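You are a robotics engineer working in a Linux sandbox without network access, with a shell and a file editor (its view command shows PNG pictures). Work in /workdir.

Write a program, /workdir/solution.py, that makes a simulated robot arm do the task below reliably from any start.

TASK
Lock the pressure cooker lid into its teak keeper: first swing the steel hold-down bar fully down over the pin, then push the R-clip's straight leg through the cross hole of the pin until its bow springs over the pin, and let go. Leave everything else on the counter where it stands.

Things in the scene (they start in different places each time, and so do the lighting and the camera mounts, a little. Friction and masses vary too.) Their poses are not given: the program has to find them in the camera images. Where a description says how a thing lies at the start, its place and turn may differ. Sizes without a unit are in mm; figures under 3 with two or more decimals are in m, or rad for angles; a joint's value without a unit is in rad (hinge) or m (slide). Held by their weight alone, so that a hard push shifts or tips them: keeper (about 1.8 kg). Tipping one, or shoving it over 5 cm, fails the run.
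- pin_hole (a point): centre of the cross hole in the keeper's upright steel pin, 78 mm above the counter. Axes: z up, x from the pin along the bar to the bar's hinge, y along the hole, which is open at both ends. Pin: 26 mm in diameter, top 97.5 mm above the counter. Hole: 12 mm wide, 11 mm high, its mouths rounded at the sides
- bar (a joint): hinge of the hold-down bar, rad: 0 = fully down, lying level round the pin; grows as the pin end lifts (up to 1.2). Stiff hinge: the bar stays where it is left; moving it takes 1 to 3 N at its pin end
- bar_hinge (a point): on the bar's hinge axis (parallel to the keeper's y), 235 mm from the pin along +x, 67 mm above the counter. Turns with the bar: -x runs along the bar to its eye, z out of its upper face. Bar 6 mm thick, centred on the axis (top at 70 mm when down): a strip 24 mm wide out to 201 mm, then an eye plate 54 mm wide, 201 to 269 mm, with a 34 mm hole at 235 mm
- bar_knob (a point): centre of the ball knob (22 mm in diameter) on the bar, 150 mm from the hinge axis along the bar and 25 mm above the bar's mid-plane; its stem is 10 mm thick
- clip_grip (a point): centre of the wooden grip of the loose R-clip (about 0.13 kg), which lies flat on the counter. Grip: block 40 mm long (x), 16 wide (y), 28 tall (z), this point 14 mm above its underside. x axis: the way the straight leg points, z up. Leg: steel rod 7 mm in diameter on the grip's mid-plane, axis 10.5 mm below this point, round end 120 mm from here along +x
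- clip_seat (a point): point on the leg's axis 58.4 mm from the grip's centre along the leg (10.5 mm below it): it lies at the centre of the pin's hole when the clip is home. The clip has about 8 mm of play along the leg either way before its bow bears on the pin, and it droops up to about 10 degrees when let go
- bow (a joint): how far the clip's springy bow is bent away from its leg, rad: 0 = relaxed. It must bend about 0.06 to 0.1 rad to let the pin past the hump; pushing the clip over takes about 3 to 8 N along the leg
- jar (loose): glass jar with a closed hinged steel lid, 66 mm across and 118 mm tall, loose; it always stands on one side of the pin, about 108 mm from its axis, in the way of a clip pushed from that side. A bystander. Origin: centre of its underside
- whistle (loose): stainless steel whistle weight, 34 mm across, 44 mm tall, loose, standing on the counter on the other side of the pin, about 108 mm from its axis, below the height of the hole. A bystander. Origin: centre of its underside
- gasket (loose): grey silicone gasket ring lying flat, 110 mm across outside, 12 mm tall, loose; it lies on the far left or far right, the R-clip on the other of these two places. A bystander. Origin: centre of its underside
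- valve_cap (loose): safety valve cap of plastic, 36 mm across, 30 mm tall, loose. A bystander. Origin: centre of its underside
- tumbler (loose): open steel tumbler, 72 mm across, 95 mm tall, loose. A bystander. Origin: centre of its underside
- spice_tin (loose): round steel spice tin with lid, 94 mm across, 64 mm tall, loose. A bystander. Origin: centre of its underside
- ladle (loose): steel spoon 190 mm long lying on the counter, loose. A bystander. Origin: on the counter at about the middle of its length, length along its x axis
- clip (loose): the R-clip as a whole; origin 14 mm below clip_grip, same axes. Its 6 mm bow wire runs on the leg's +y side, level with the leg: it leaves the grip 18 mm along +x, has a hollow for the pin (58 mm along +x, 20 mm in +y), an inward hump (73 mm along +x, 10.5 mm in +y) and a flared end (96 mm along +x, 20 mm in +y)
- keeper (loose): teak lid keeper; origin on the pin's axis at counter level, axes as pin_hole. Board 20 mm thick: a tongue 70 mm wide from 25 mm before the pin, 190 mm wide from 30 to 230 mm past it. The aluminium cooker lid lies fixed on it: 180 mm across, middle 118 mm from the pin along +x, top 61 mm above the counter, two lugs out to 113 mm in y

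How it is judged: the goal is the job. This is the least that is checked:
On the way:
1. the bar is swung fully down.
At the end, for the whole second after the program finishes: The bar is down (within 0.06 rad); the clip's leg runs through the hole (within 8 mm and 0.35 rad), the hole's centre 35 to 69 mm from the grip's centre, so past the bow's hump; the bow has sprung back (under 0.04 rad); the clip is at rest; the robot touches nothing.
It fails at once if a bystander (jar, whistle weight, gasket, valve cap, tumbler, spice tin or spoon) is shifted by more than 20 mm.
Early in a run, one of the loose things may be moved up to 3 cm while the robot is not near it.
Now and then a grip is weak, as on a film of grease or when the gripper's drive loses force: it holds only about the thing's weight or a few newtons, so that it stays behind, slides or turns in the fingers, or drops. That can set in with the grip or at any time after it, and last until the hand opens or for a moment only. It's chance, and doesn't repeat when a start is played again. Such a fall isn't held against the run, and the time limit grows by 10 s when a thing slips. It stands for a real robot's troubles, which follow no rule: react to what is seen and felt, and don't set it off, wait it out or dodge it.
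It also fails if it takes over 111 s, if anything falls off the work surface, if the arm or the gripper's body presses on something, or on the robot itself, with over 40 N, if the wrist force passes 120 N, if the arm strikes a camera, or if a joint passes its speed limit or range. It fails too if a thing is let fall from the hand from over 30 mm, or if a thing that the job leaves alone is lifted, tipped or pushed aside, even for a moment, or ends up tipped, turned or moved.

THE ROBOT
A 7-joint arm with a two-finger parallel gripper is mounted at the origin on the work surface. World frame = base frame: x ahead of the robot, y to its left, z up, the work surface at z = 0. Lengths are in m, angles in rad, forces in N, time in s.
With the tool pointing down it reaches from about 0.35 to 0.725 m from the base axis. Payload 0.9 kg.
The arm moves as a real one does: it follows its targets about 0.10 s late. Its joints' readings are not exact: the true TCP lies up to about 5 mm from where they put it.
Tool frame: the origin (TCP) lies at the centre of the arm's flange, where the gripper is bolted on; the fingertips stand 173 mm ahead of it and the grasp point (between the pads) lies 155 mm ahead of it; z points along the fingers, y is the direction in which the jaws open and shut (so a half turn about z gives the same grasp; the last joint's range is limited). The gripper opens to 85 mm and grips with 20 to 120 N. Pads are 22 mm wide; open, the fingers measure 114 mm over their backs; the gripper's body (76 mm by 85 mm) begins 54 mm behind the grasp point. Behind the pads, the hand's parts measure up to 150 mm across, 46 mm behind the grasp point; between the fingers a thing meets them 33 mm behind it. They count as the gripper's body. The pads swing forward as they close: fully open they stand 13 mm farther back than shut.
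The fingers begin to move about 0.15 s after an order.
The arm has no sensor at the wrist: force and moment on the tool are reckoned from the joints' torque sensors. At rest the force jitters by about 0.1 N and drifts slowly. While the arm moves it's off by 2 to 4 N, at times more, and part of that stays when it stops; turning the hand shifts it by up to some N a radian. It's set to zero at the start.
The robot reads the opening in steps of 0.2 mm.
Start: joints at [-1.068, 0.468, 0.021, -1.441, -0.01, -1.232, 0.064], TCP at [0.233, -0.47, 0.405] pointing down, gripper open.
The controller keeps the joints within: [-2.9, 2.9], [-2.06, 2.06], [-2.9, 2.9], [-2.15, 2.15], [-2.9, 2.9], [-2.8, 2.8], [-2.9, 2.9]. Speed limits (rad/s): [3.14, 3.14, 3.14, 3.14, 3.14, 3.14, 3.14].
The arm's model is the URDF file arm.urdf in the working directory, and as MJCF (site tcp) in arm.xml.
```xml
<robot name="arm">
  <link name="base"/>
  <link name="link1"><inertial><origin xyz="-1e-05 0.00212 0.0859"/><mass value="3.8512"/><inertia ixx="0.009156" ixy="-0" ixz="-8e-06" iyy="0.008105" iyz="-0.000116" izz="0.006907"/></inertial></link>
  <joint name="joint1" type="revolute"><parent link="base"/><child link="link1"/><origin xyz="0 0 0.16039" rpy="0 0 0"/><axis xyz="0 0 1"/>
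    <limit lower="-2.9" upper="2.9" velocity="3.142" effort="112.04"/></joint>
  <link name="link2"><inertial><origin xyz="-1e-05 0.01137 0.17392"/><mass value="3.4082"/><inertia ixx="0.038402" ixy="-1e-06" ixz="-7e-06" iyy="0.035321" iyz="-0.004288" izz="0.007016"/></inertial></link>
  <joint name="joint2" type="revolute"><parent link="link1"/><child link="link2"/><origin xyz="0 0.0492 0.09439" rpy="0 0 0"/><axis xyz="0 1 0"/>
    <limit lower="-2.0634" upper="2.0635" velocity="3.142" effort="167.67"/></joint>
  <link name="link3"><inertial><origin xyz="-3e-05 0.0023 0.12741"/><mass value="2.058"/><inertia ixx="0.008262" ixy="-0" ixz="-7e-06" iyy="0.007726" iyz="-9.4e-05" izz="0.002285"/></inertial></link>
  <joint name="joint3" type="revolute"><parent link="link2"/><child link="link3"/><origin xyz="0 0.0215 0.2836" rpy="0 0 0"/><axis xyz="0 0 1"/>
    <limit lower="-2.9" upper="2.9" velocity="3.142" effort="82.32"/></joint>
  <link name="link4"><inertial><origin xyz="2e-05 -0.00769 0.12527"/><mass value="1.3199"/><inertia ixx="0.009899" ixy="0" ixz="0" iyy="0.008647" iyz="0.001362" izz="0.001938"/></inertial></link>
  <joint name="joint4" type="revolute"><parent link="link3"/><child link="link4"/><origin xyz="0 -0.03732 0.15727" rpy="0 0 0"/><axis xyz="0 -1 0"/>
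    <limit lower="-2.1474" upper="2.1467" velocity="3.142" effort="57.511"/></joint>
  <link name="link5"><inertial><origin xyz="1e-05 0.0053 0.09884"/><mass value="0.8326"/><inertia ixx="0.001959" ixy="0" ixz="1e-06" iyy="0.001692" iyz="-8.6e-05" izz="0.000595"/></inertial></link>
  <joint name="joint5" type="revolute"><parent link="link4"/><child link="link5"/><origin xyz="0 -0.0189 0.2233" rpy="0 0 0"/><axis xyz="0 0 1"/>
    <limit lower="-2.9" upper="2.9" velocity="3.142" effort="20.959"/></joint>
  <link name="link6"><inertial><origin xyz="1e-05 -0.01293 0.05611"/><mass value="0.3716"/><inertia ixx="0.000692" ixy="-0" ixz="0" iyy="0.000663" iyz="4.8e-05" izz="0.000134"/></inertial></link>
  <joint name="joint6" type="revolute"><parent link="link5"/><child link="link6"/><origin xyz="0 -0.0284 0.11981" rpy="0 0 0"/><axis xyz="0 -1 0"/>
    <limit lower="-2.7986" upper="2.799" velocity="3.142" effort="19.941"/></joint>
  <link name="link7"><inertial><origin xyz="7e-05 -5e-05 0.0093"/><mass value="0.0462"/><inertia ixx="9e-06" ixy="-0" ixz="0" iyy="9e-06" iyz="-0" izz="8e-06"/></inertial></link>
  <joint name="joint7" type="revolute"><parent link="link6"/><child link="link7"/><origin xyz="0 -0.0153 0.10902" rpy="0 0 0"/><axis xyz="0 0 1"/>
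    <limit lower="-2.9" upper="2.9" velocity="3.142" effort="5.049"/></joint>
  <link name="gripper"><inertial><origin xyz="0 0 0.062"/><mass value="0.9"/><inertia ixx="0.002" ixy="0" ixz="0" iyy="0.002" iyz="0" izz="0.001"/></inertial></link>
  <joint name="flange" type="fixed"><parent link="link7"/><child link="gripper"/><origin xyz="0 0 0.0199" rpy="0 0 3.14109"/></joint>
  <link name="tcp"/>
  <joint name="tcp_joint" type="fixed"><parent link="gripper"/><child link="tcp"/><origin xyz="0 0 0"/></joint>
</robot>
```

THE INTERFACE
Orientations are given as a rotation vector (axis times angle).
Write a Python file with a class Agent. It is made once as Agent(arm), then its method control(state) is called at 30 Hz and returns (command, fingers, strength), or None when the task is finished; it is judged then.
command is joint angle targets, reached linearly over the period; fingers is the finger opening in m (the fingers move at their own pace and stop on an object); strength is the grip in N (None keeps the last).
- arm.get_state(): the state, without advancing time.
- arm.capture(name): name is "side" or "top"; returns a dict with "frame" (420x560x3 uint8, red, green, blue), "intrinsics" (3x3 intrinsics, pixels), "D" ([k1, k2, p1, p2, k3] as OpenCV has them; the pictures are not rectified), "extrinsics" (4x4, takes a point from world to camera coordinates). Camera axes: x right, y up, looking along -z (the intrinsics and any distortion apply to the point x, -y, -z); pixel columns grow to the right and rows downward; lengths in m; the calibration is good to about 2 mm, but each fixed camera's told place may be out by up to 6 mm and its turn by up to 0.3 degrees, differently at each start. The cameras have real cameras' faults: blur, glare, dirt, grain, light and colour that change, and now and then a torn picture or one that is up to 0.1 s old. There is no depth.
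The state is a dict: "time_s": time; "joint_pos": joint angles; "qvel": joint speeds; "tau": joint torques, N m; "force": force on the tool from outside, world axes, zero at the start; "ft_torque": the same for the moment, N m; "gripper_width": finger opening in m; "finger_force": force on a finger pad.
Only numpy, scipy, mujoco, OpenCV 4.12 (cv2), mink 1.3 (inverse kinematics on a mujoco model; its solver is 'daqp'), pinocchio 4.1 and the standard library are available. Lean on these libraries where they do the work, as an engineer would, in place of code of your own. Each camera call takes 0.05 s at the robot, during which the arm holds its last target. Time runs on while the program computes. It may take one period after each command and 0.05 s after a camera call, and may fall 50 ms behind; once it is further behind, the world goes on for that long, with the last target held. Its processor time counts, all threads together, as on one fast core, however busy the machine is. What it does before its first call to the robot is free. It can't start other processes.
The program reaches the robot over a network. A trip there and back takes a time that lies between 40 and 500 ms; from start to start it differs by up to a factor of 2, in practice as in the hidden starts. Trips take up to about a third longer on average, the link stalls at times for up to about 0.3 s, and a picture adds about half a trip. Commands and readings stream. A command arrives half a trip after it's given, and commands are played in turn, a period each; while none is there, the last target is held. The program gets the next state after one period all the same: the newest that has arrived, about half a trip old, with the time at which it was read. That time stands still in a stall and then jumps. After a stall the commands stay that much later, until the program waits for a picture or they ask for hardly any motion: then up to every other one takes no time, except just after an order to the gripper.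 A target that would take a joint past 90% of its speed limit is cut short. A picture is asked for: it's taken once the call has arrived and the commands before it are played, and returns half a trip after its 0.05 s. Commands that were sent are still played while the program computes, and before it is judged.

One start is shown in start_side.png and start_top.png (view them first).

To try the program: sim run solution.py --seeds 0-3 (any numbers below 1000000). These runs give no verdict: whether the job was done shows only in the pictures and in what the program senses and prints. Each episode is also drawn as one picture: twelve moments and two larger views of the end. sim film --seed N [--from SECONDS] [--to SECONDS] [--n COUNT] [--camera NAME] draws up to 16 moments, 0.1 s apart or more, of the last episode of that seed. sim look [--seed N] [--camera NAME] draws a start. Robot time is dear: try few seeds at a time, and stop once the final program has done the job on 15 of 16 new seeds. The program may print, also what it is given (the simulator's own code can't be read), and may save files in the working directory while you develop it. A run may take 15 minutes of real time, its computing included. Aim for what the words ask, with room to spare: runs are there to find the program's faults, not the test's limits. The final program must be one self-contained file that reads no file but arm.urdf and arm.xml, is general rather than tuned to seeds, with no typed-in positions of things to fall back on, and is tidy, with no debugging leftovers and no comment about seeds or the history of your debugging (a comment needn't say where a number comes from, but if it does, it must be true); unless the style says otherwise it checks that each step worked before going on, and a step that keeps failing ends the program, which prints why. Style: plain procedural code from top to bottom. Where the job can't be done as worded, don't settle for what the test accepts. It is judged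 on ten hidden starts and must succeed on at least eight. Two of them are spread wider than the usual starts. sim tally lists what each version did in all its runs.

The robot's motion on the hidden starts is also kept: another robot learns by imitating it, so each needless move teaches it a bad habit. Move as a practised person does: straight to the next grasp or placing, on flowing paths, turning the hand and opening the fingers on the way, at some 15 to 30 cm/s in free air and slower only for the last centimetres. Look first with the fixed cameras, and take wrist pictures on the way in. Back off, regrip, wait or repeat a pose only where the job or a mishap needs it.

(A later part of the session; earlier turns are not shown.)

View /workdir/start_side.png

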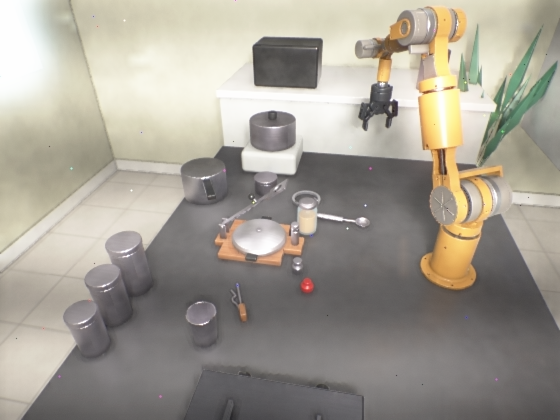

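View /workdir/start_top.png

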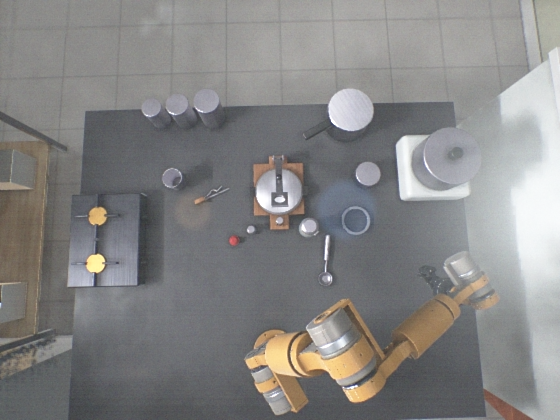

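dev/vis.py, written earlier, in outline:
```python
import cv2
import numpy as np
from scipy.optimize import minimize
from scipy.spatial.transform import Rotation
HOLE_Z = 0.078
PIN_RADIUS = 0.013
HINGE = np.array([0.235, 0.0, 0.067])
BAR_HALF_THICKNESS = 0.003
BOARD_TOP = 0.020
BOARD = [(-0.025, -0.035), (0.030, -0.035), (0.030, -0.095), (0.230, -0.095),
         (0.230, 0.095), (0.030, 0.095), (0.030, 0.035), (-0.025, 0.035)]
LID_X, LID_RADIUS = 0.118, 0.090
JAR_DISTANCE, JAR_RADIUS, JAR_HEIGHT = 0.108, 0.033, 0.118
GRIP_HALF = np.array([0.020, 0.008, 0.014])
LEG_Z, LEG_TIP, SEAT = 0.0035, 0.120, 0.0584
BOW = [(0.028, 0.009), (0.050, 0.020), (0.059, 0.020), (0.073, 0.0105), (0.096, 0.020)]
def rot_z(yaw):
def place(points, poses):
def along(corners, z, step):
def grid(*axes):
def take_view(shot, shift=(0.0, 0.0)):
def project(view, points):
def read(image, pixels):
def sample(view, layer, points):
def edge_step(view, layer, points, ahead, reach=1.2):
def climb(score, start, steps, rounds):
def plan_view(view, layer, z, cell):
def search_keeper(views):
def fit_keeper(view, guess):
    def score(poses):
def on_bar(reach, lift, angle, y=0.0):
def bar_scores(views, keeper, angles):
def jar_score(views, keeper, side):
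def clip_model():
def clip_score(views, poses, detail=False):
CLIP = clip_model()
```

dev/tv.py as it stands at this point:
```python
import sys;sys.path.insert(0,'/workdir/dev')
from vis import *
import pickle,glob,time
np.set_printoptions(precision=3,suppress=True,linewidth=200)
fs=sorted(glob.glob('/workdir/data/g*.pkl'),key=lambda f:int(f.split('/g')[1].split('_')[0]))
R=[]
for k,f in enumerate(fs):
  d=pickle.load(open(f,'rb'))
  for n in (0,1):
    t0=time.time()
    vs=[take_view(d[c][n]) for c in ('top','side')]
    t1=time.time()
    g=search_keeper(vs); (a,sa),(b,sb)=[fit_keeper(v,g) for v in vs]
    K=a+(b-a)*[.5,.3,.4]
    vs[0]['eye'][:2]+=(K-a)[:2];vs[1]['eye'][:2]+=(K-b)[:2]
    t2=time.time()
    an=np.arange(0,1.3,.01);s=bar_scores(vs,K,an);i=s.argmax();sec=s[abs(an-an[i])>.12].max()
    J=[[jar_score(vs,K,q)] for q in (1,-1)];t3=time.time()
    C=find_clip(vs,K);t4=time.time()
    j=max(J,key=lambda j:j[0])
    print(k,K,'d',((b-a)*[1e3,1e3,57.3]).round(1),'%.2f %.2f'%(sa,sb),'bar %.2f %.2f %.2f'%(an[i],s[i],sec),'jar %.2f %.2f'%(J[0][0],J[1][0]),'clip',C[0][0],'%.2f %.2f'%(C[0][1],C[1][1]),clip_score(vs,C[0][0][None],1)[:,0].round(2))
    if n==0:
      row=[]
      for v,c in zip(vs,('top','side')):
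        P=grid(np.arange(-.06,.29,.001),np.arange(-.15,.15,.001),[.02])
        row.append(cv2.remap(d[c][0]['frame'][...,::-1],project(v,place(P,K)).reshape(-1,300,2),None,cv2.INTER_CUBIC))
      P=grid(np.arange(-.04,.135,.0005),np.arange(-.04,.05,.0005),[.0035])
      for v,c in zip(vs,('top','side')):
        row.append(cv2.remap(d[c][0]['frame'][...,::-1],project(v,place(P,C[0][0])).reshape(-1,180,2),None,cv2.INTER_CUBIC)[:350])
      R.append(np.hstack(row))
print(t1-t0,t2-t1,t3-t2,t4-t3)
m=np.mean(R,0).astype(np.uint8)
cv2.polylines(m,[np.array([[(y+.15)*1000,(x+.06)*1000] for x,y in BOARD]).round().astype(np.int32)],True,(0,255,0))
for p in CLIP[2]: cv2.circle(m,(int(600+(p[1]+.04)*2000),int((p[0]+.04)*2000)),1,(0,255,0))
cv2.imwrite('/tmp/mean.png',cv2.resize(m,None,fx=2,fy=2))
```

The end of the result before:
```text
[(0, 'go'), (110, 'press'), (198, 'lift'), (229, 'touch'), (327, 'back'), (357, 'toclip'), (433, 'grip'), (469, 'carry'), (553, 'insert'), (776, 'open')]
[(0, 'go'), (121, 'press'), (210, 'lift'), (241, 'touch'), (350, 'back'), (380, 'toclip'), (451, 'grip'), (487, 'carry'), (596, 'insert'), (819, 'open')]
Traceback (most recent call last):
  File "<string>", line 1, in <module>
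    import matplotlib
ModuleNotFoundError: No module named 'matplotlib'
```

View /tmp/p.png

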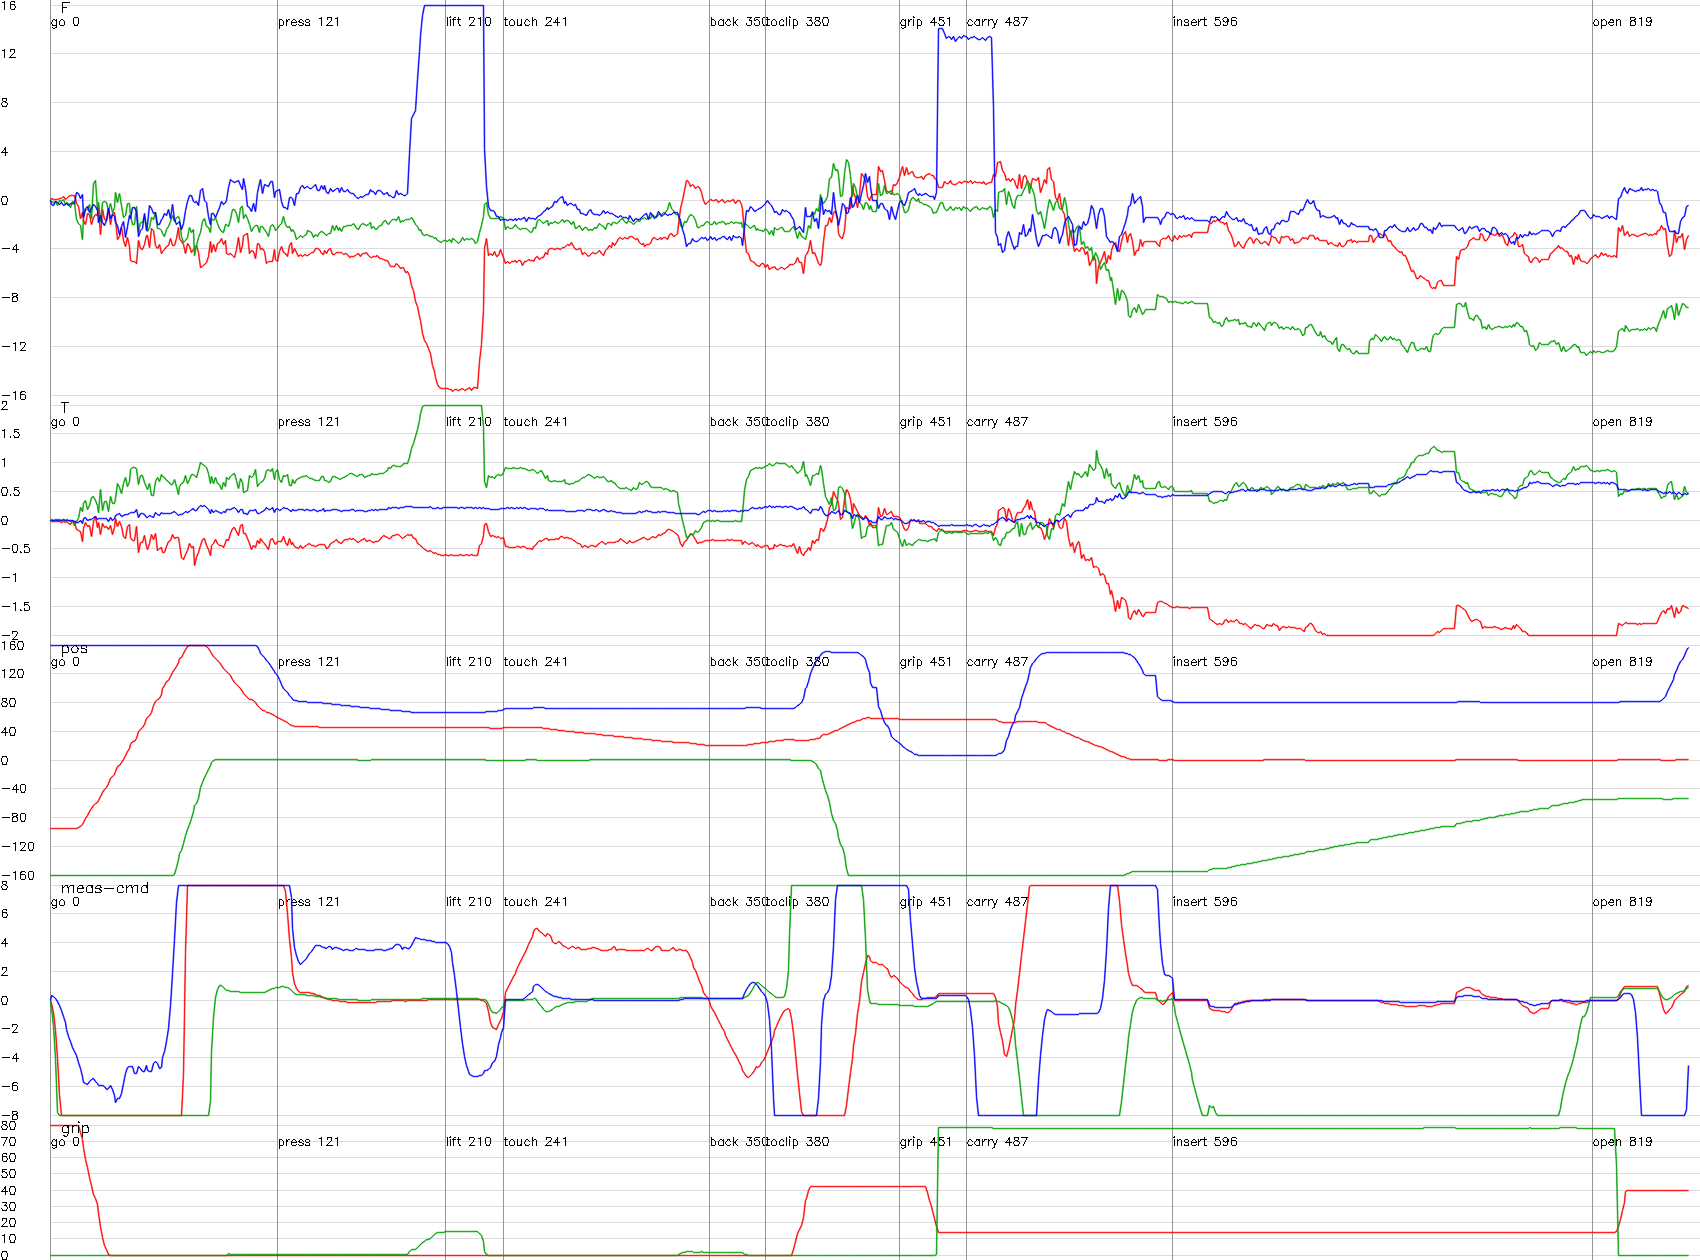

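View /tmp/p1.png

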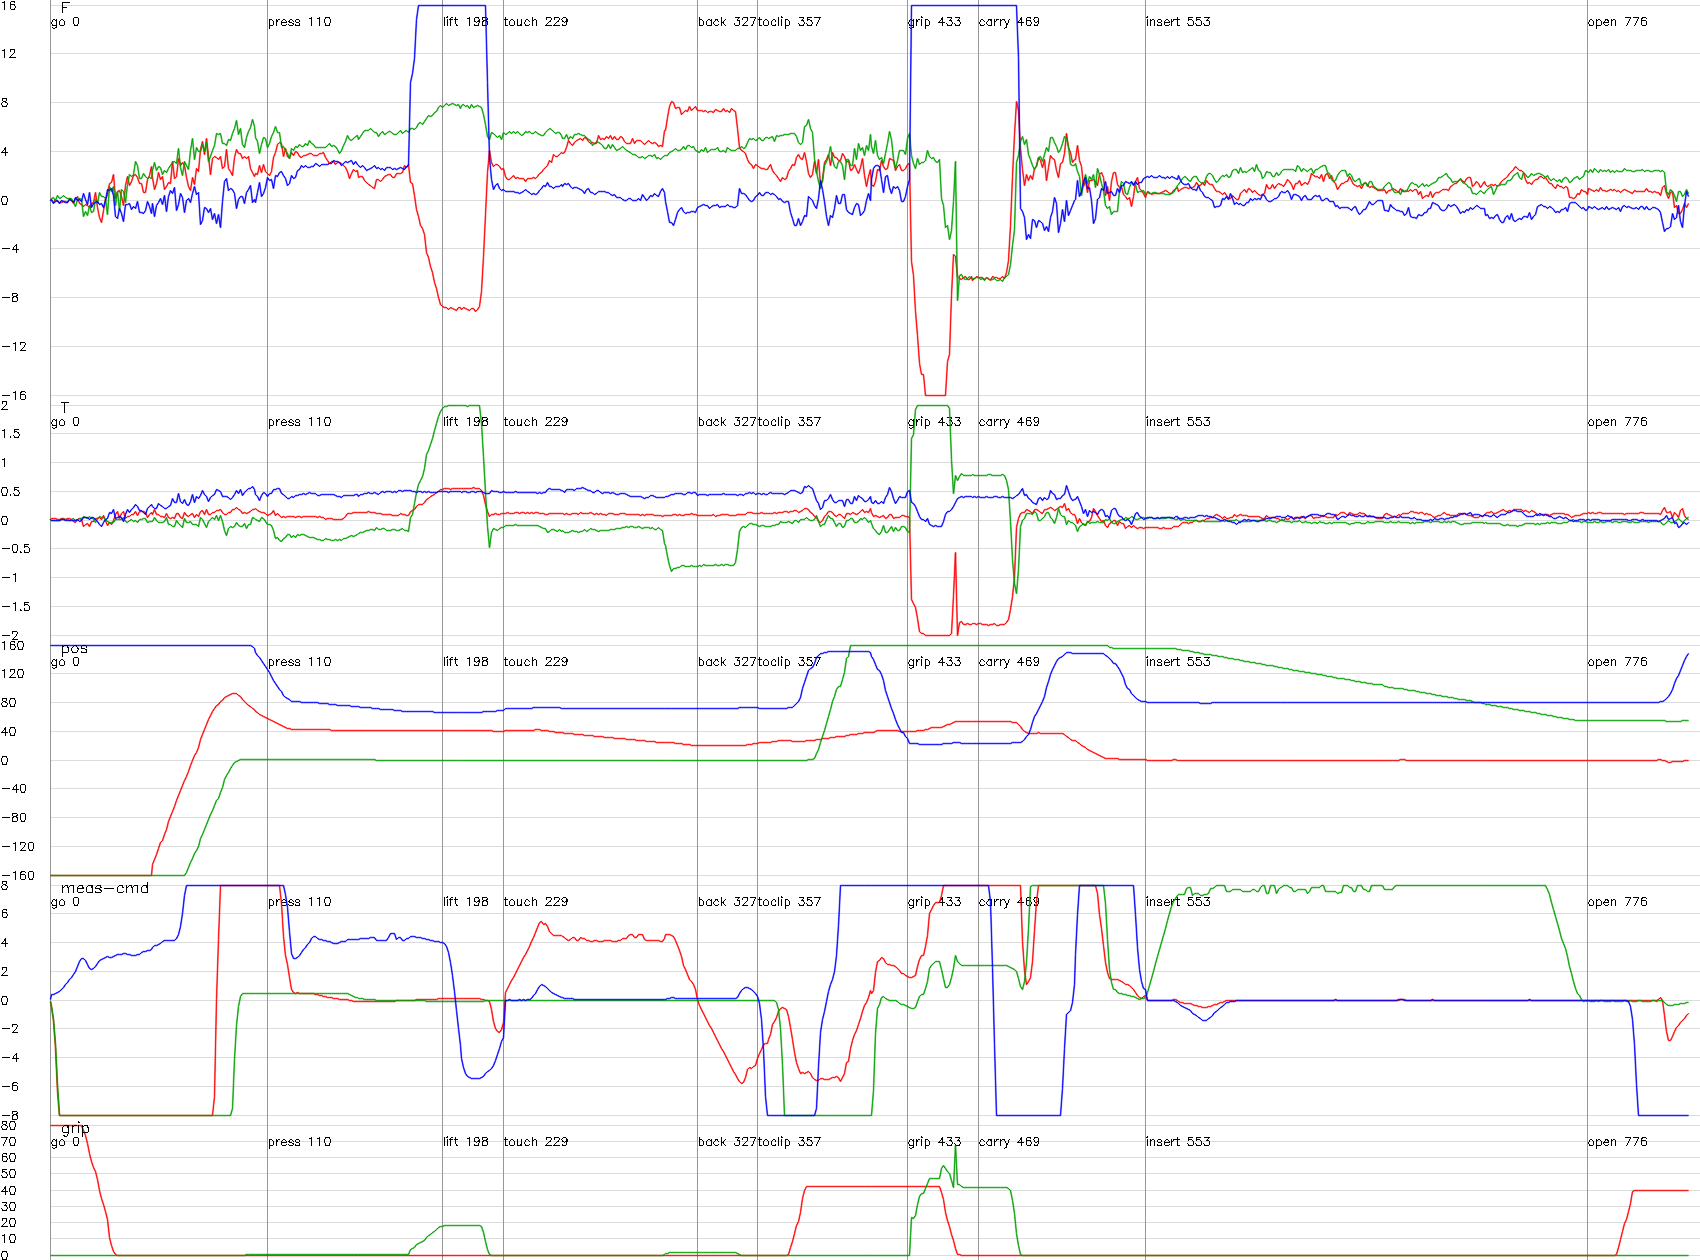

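```bash
cd /workdir; cat > dev/shots.py <<'E'
import sys;sys.path.insert(0,'/workdir/dev')
from vis import *
import pickle
rows=[]
for f in sys.argv[1:]:
  d=pickle.load(open(f,'rb'));K=d['K']
  for cam in ('top','side'):
    T=[]
    for n,c,s in d['shots']:
        if c!=cam: continue
        v=take_view(s);u,w=project(v,np.array([[*K[:2],.07]]))[0].astype(int)
        h=48 if cam=='top' else 56
        i=cv2.resize(s['frame'][w-h:w+h,u-h:u+h,::-1],(330,330),interpolation=cv2.INTER_CUBIC);i=(255*(i/255.)**.75).astype(np.uint8)
        cv2.putText(i,str(n),(5,20),0,.6,(0,255,255),2);T.append(i)
    T=T[-6:]
    while len(T)<6:T.append(T[0]*0)
    rows.append(np.hstack(T))
cv2.imwrite('/tmp/s.png',np.vstack(rows))
E
python dev/shots.py data/r14403658.pkl data/r14401787.pkl
python - <<'E'
import sys;sys.path.insert(0,'/workdir/dev')
from vis import *
import pickle
np.set_printoptions(precision=4,suppress=True,linewidth=200)
for f in ('data/r14403658.pkl','data/r14401787.pkl'):
  d=pickle.load(open(f,'rb'));S=d['shots'];L=d['log']
  for i in range(0,len(S),2):
    vs=[take_view(S[i][2]),take_view(S[i+1][2])]
    print(S[i][0],[fit_keeper(v,d['K']) for v in vs],find_clip(vs,d['K'])[0])
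  m=dict((b,a) for a,b in d['marks'])
  for i in list(range(m['lift']-32,m['lift']-12))+list(range(m['back']-26,m['back']-8))+list(range(m['back']+8,m['back']+26)):
    s=L[i][0];p=(L[i][3][:3]-[*d['K'][:2],0])@rot_z(d['K'][2]);print(i,'%.3f'%s['time_s'],p*1e3,(s['force']@rot_z(d['K'][2])).round(1),'%.2f'%s['finger_force'])
E
```

View /tmp/s.png

```text
0 [(array([ 0.5262,  0.0522, -0.3472]), np.float32(0.20818378)), (array([ 0.5152,  0.0578, -0.3297]), np.float32(0.17859821))] (array([ 0.501, -0.174,  4.76 ]), np.float32(1.3010287))
241 [(array([ 0.5261,  0.0508, -0.341 ]), np.float32(0.19116251)), (array([ 0.5168,  0.0596, -0.3435]), np.float32(0.15964824))] (array([ 0.504 , -0.1925,  4.76  ]), np.float32(1.2827711))
487 [(array([ 0.5235,  0.0525, -0.3422]), np.float32(0.18742481)), (array([ 0.5131,  0.0596, -0.3347]), np.float32(0.15912285))] (array([ 0.4995, -0.162 ,  4.815 ]), np.float32(1.0731634))
596 [(array([ 0.523 ,  0.0501, -0.3335]), np.float32(0.1572099)), (array([ 0.5131,  0.0596, -0.3347]), np.float32(0.15749834))] (array([ 0.474 , -0.166 ,  2.9925]), np.float32(0.7730949))
819 [(array([ 0.5308,  0.0608, -0.4022]), np.float32(0.17925172)), (array([ 0.5202,  0.0682, -0.3997]), np.float32(0.15900797))] (array([ 0.518 , -0.063 ,  2.4875]), np.float32(0.65024376))
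871 [(array([ 0.531 ,  0.0615, -0.4072]), np.float32(0.17826954)), (array([ 0.5202,  0.0682, -0.3997]), np.float32(0.15926324))] (array([ 0.5095, -0.0665,  2.34  ]), np.float32(0.6826694))
178 6.742 [45.4935  0.0386 70.1517] [-5.  -1.7  0.6] 0.20
179 6.775 [45.4997  0.041  69.8884] [-5.  -1.9  0.6] 0.20
180 6.808 [45.5058  0.0441 69.6244] [-5.1 -2.   0.4] 0.20
181 6.833 [45.5087  0.0439 69.4248] [-5.5 -1.8  0.4] 0.20
182 6.867 [45.512   0.0479 69.1597] [-5.5 -1.6  0.2] 0.20
183 6.867 [45.512   0.0479 69.1597] [-5.5 -1.6  0.2] 0.20
184 6.892 [45.5142  0.0498 68.9599] [-5.2 -1.7  0.7] 0.20
185 6.925 [45.5163  0.0506 68.6947] [-5.4 -1.3  0.5] 0.20
186 6.967 [45.5195  0.0522 68.3627] [-5.6 -1.9  0.6] 0.20
187 7.042 [45.5201  0.052  67.7647] [-5.5 -1.7  0.5] 0.20
188 7.058 [45.5163  0.0519 67.6299] [-5.6 -1.7  0.3] 0.20
189 7.092 [45.5112  0.0498 67.3609] [-5.9 -1.6  0.3] 0.20
190 7.133 [45.517   0.0519 67.0285] [-5.8 -1.6  0.5] 0.20
191 7.167 [45.5225  0.0492 66.786 ] [-6.2 -1.6  3.8] 2.01
192 7.200 [45.528   0.0488 66.745 ] [-7.  -1.4  6.7] 3.36
193 7.233 [45.5351  0.0541 66.741 ] [-7.4 -1.7  7. ] 3.40
194 7.267 [45.5437  0.06   66.7369] [-8.3 -2.   7.3] 3.57
195 7.300 [45.5497  0.0619 66.6979] [-8.7 -2.1  9.9] 4.86
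196 7.342 [45.5571  0.0637 66.6608] [-9.5 -2.5 12.2] 6.04
197 7.375 [45.5638  0.0674 66.641 ] [-9.9 -2.4 13.5] 6.70
324 12.617 [26.8403  0.1088 71.6875] [-3.1 -1.2 -1.2] 0.00
325 12.675 [26.3754  0.109  71.6885] [-3.2 -1.2 -1.3] 0.00
326 12.708 [26.109   0.1082 71.6887] [-3.1 -1.  -1.2] 0.00
327 12.742 [25.842   0.1099 71.6895] [-3.1 -1.  -1.1] 0.00
328 12.775 [25.5757  0.1078 71.6883] [-3.2 -0.8 -1.2] 0.00
329 12.808 [25.3074  0.1084 71.6863] [-2.8 -0.2 -1.2] 0.00
330 12.825 [25.1747  0.1079 71.688 ] [-2.8 -0.7 -1.2] 0.00
331 12.850 [24.975   0.1085 71.6897] [-3.  -0.9 -1. ] 0.00
332 12.908 [24.5087  0.1096 71.6877] [-2.9 -1.2 -1. ] 0.00
333 12.942 [24.2414  0.1078 71.6876] [-2.8 -1.2 -1. ] 0.00
334 12.975 [24.0002  0.1129 71.6901] [-2.  -1.3 -1.2] 0.56
335 13.008 [24.      0.1604 71.7312] [-0.7 -2.1 -1.7] 0.80
336 13.033 [23.9845  0.1632 71.7508] [-0.  -2.3 -2.4] 1.26
337 13.067 [23.9786  0.1539 71.7676] [ 0.8 -1.8 -2.9] 1.54
338 13.100 [23.9654  0.1593 71.7864] [ 1.6 -1.9 -3.8] 1.98
339 13.142 [23.7568  0.1961 71.7901] [ 1.5 -1.4 -3.6] 1.91
340 13.175 [23.4399  0.2003 71.7876] [ 1.1 -1.2 -3.5] 1.88
341 13.200 [23.1559  0.1932 71.784 ] [ 1.2 -1.3 -3.2] 1.86
358 13.767 [20.6888  0.1093 71.7725] [-0.2 -1.8 -3. ] 1.82
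359 13.800 [20.6889  0.1095 71.7724] [-0.2 -2.  -3.1] 1.82
360 13.842 [20.6882  0.1094 71.772 ] [-0.1 -1.9 -3.3] 1.82
361 13.867 [20.689   0.1087 71.7725] [-0.1 -1.9 -3. ] 1.82
362 13.892 [20.6893  0.1095 71.7732] [-0.  -1.8 -3.3] 1.82
363 13.925 [20.687   0.108  71.7713] [ 0.  -2.  -2.9] 1.82
364 13.950 [20.6898  0.1091 71.7735] [-0.3 -1.8 -3.1] 1.82
365 13.983 [20.6883  0.1097 71.7724] [-0.1 -1.9 -3.1] 1.82
366 14.017 [20.6891  0.1103 71.7724] [-0.1 -1.9 -3. ] 1.82
367 14.050 [20.6888  0.1085 71.7722] [-0.3 -1.9 -3.2] 1.82
368 14.075 [20.7065  0.1228 71.7898] [-0.8 -2.2 -3.7] 1.42
369 14.142 [20.7406  0.1763 72.1462] [-2.9 -1.9 -2.2] 0.54
370 14.175 [20.7971  0.2266 72.4363] [-4.3 -2.  -0.8] 0.00
371 14.200 [20.9741  0.3149 72.6634] [-4.4 -2.2 -1. ] 0.00
372 14.233 [21.4241  0.5545 72.8761] [-5.  -2.3 -0.5] 0.00
373 14.258 [21.8126  0.7529 72.9499] [-5.  -2.2 -0.7] 0.00
374 14.292 [22.2699  0.9938 72.9406] [-5.1 -2.1 -0.9] 0.00
375 14.342 [22.8246  1.2132 72.7624] [-5.4 -2.5 -0.8] 0.00
0 [(array([0.4397, 0.116 , 0.3148]), np.float32(0.21920036)), (array([0.4445, 0.1038, 0.3123]), np.float32(0.23919146))] (array([0.3935, 0.381 , 0.155 ]), np.float32(1.530062))
229 [(array([0.441 , 0.1137, 0.3248]), np.float32(0.15325059)), (array([0.4453, 0.1033, 0.3173]), np.float32(0.21807179))] (array([0.417 , 0.3705, 0.165 ]), np.float32(1.4205722))
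469 [(array([0.4362, 0.1134, 0.326 ]), np.float32(0.18764354)), (array([0.4425, 0.1046, 0.3023]), np.float32(0.16282953))] (array([0.4285, 0.3985, 6.145 ]), np.float32(1.2034913))
553 [(array([0.4362, 0.1134, 0.326 ]), np.float32(0.18754208)), (array([0.4411, 0.1007, 0.3235]), np.float32(0.20267981))] (array([0.4175, 0.3895, 6.1825]), np.float32(1.1822306))
776 [(array([0.4367, 0.1129, 0.326 ]), np.float32(0.1569258)), (array([0.4405, 0.1014, 0.3185]), np.float32(0.23315787))] (array([0.4165, 0.3935, 6.2375]), np.float32(1.1175883))
828 [(array([0.4363, 0.1123, 0.3273]), np.float32(0.15114495)), (array([0.4407, 0.1018, 0.3173]), np.float32(0.23090976))] (array([0.42 , 0.389, 6.19 ]), np.float32(1.0416534))
166 6.508 [41.462  -0.0213 71.0578] [1.7 5.2 2.7] 0.20
167 6.542 [41.4684 -0.0278 70.794 ] [1.5 5.5 2.5] 0.20
168 6.575 [41.4772 -0.0319 70.5311] [1.7 5.7 2.6] 0.20
169 6.608 [41.4858 -0.0351 70.2671] [1.9 5.4 2.4] 0.20
170 6.642 [41.4931 -0.0385 70.0033] [2.  5.4 2.7] 0.20
171 6.650 [41.4959 -0.0406 69.9368] [2.1 5.6 2.7] 0.20
172 6.650 [41.4959 -0.0406 69.9368] [2.1 5.6 2.7] 0.20
173 6.683 [41.506  -0.0396 69.6744] [1.9 5.5 2.5] 0.20
174 6.717 [41.5161 -0.0407 69.4111] [1.9 5.4 2.6] 0.20
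175 6.800 [41.5368 -0.0403 68.7512] [2.1 5.3 2.5] 0.20
176 6.817 [41.5404 -0.0409 68.6199] [2.2 5.5 2.6] 0.20
177 6.850 [41.5487 -0.0416 68.3552] [2.2 5.7 2.6] 0.20
178 6.908 [41.5574 -0.0421 67.8928] [2.2 5.5 2.6] 0.20
179 6.942 [41.5626 -0.0411 67.6274] [2.8 5.6 2.5] 0.20
180 6.958 [41.5622 -0.0419 67.4934] [2.7 5.7 2.8] 0.20
181 6.992 [41.5677 -0.0424 67.2298] [2.9 5.5 2.8] 0.29
182 7.025 [41.5708 -0.0493 67.1192] [1.5 5.9 9.7] 3.63
183 7.058 [41.5735 -0.0508 67.1077] [ 1.4  5.9 10.3] 4.02
184 7.092 [41.5859 -0.054  67.0901] [ 0.3  5.8 11.6] 4.62
185 7.142 [41.5959 -0.0588 67.0415] [-0.8  6.  14.8] 6.21
301 12.175 [26.2791 -0.0369 72.1124] [ 4.7  3.5 -0. ] 0.00
302 12.208 [26.0117 -0.0345 72.1113] [4.9 3.7 0.1] 0.00
303 12.242 [25.7439 -0.0361 72.1108] [4.8 3.7 0.3] 0.00
304 12.275 [25.4778 -0.0365 72.1102] [4.7 3.6 0.3] 0.00
305 12.308 [25.2105 -0.0358 72.1114] [4.7 3.7 0.5] 0.00
306 12.342 [24.9452 -0.0361 72.1119] [4.6 3.4 0.4] 0.00
307 12.375 [24.6791 -0.0339 72.1118] [4.4 3.5 0.3] 0.00
308 12.417 [24.3449 -0.0344 72.1104] [4.4 3.4 0.7] 0.00
309 12.450 [24.0779 -0.0342 72.1114] [4.4 3.5 0.9] 0.00
310 12.475 [24.015  -0.0322 72.135 ] [5.7 3.6 0.7] 0.53
311 12.508 [24.0172 -0.0302 72.1722] [ 5.7  3.7 -0.1] 0.66
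312 12.550 [24.     -0.0269 72.2049] [ 6.8  3.6 -1. ] 1.16
313 12.583 [23.9864 -0.0235 72.2283] [ 7.6  3.9 -1.8] 1.60
314 12.608 [23.9716 -0.0211 72.2473] [ 8.1  4.  -1.9] 1.75
315 12.625 [23.901  -0.0176 72.2508] [ 8.   4.  -2.1] 1.72
316 12.658 [23.5842 -0.0197 72.243 ] [ 7.5  4.2 -1.6] 1.68
317 12.683 [23.2519 -0.0215 72.2284] [ 7.6  4.1 -1.1] 1.62
318 12.708 [22.9066 -0.0214 72.2196] [ 7.6  4.1 -0.8] 1.63
335 13.292 [19.5814 -0.0226 72.2055] [ 7.2  4.1 -0.5] 1.57
336 13.350 [19.5808 -0.022  72.2057] [ 7.5  4.2 -0.4] 1.57
337 13.383 [19.5799 -0.0239 72.2044] [ 7.4  4.3 -0.4] 1.57
338 13.408 [19.5817 -0.023  72.2059] [ 7.2  4.  -0.6] 1.57
339 13.442 [19.5817 -0.0212 72.2061] [ 7.2  4.  -0.6] 1.57
340 13.458 [19.5813 -0.0228 72.2059] [ 7.5  4.1 -0.5] 1.57
341 13.483 [19.5819 -0.0204 72.2055] [ 7.3  3.9 -0.5] 1.57
342 13.517 [19.5814 -0.0217 72.205 ] [ 7.3  4.3 -0.3] 1.57
343 13.575 [19.5802 -0.0218 72.2051] [ 7.2  4.2 -0.5] 1.57
344 13.608 [19.5808 -0.0234 72.2055] [ 7.5  4.  -0.5] 1.57
345 13.617 [19.5808 -0.0221 72.2052] [ 7.3  4.1 -0.6] 1.57
346 13.650 [19.5847 -0.0235 72.2078] [ 7.3  4.1 -0.6] 1.52
347 13.683 [19.6184 -0.0247 72.2628] [ 5.9  4.3 -0.4] 0.80
348 13.742 [19.6596 -0.0328 72.5739] [4.3 4.2 1. ] 0.09
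349 13.767 [19.7476 -0.035  72.7497] [4.1 4.4 0.5] 0.00
350 13.800 [20.1343 -0.0351 72.9286] [4.  4.2 0.5] 0.00
351 13.833 [20.7104 -0.0331 73.0102] [3.8 4.3 0.4] 0.00
352 13.883 [21.5303 -0.0345 72.9755] [3.3 4.7 0.2] 0.00
```

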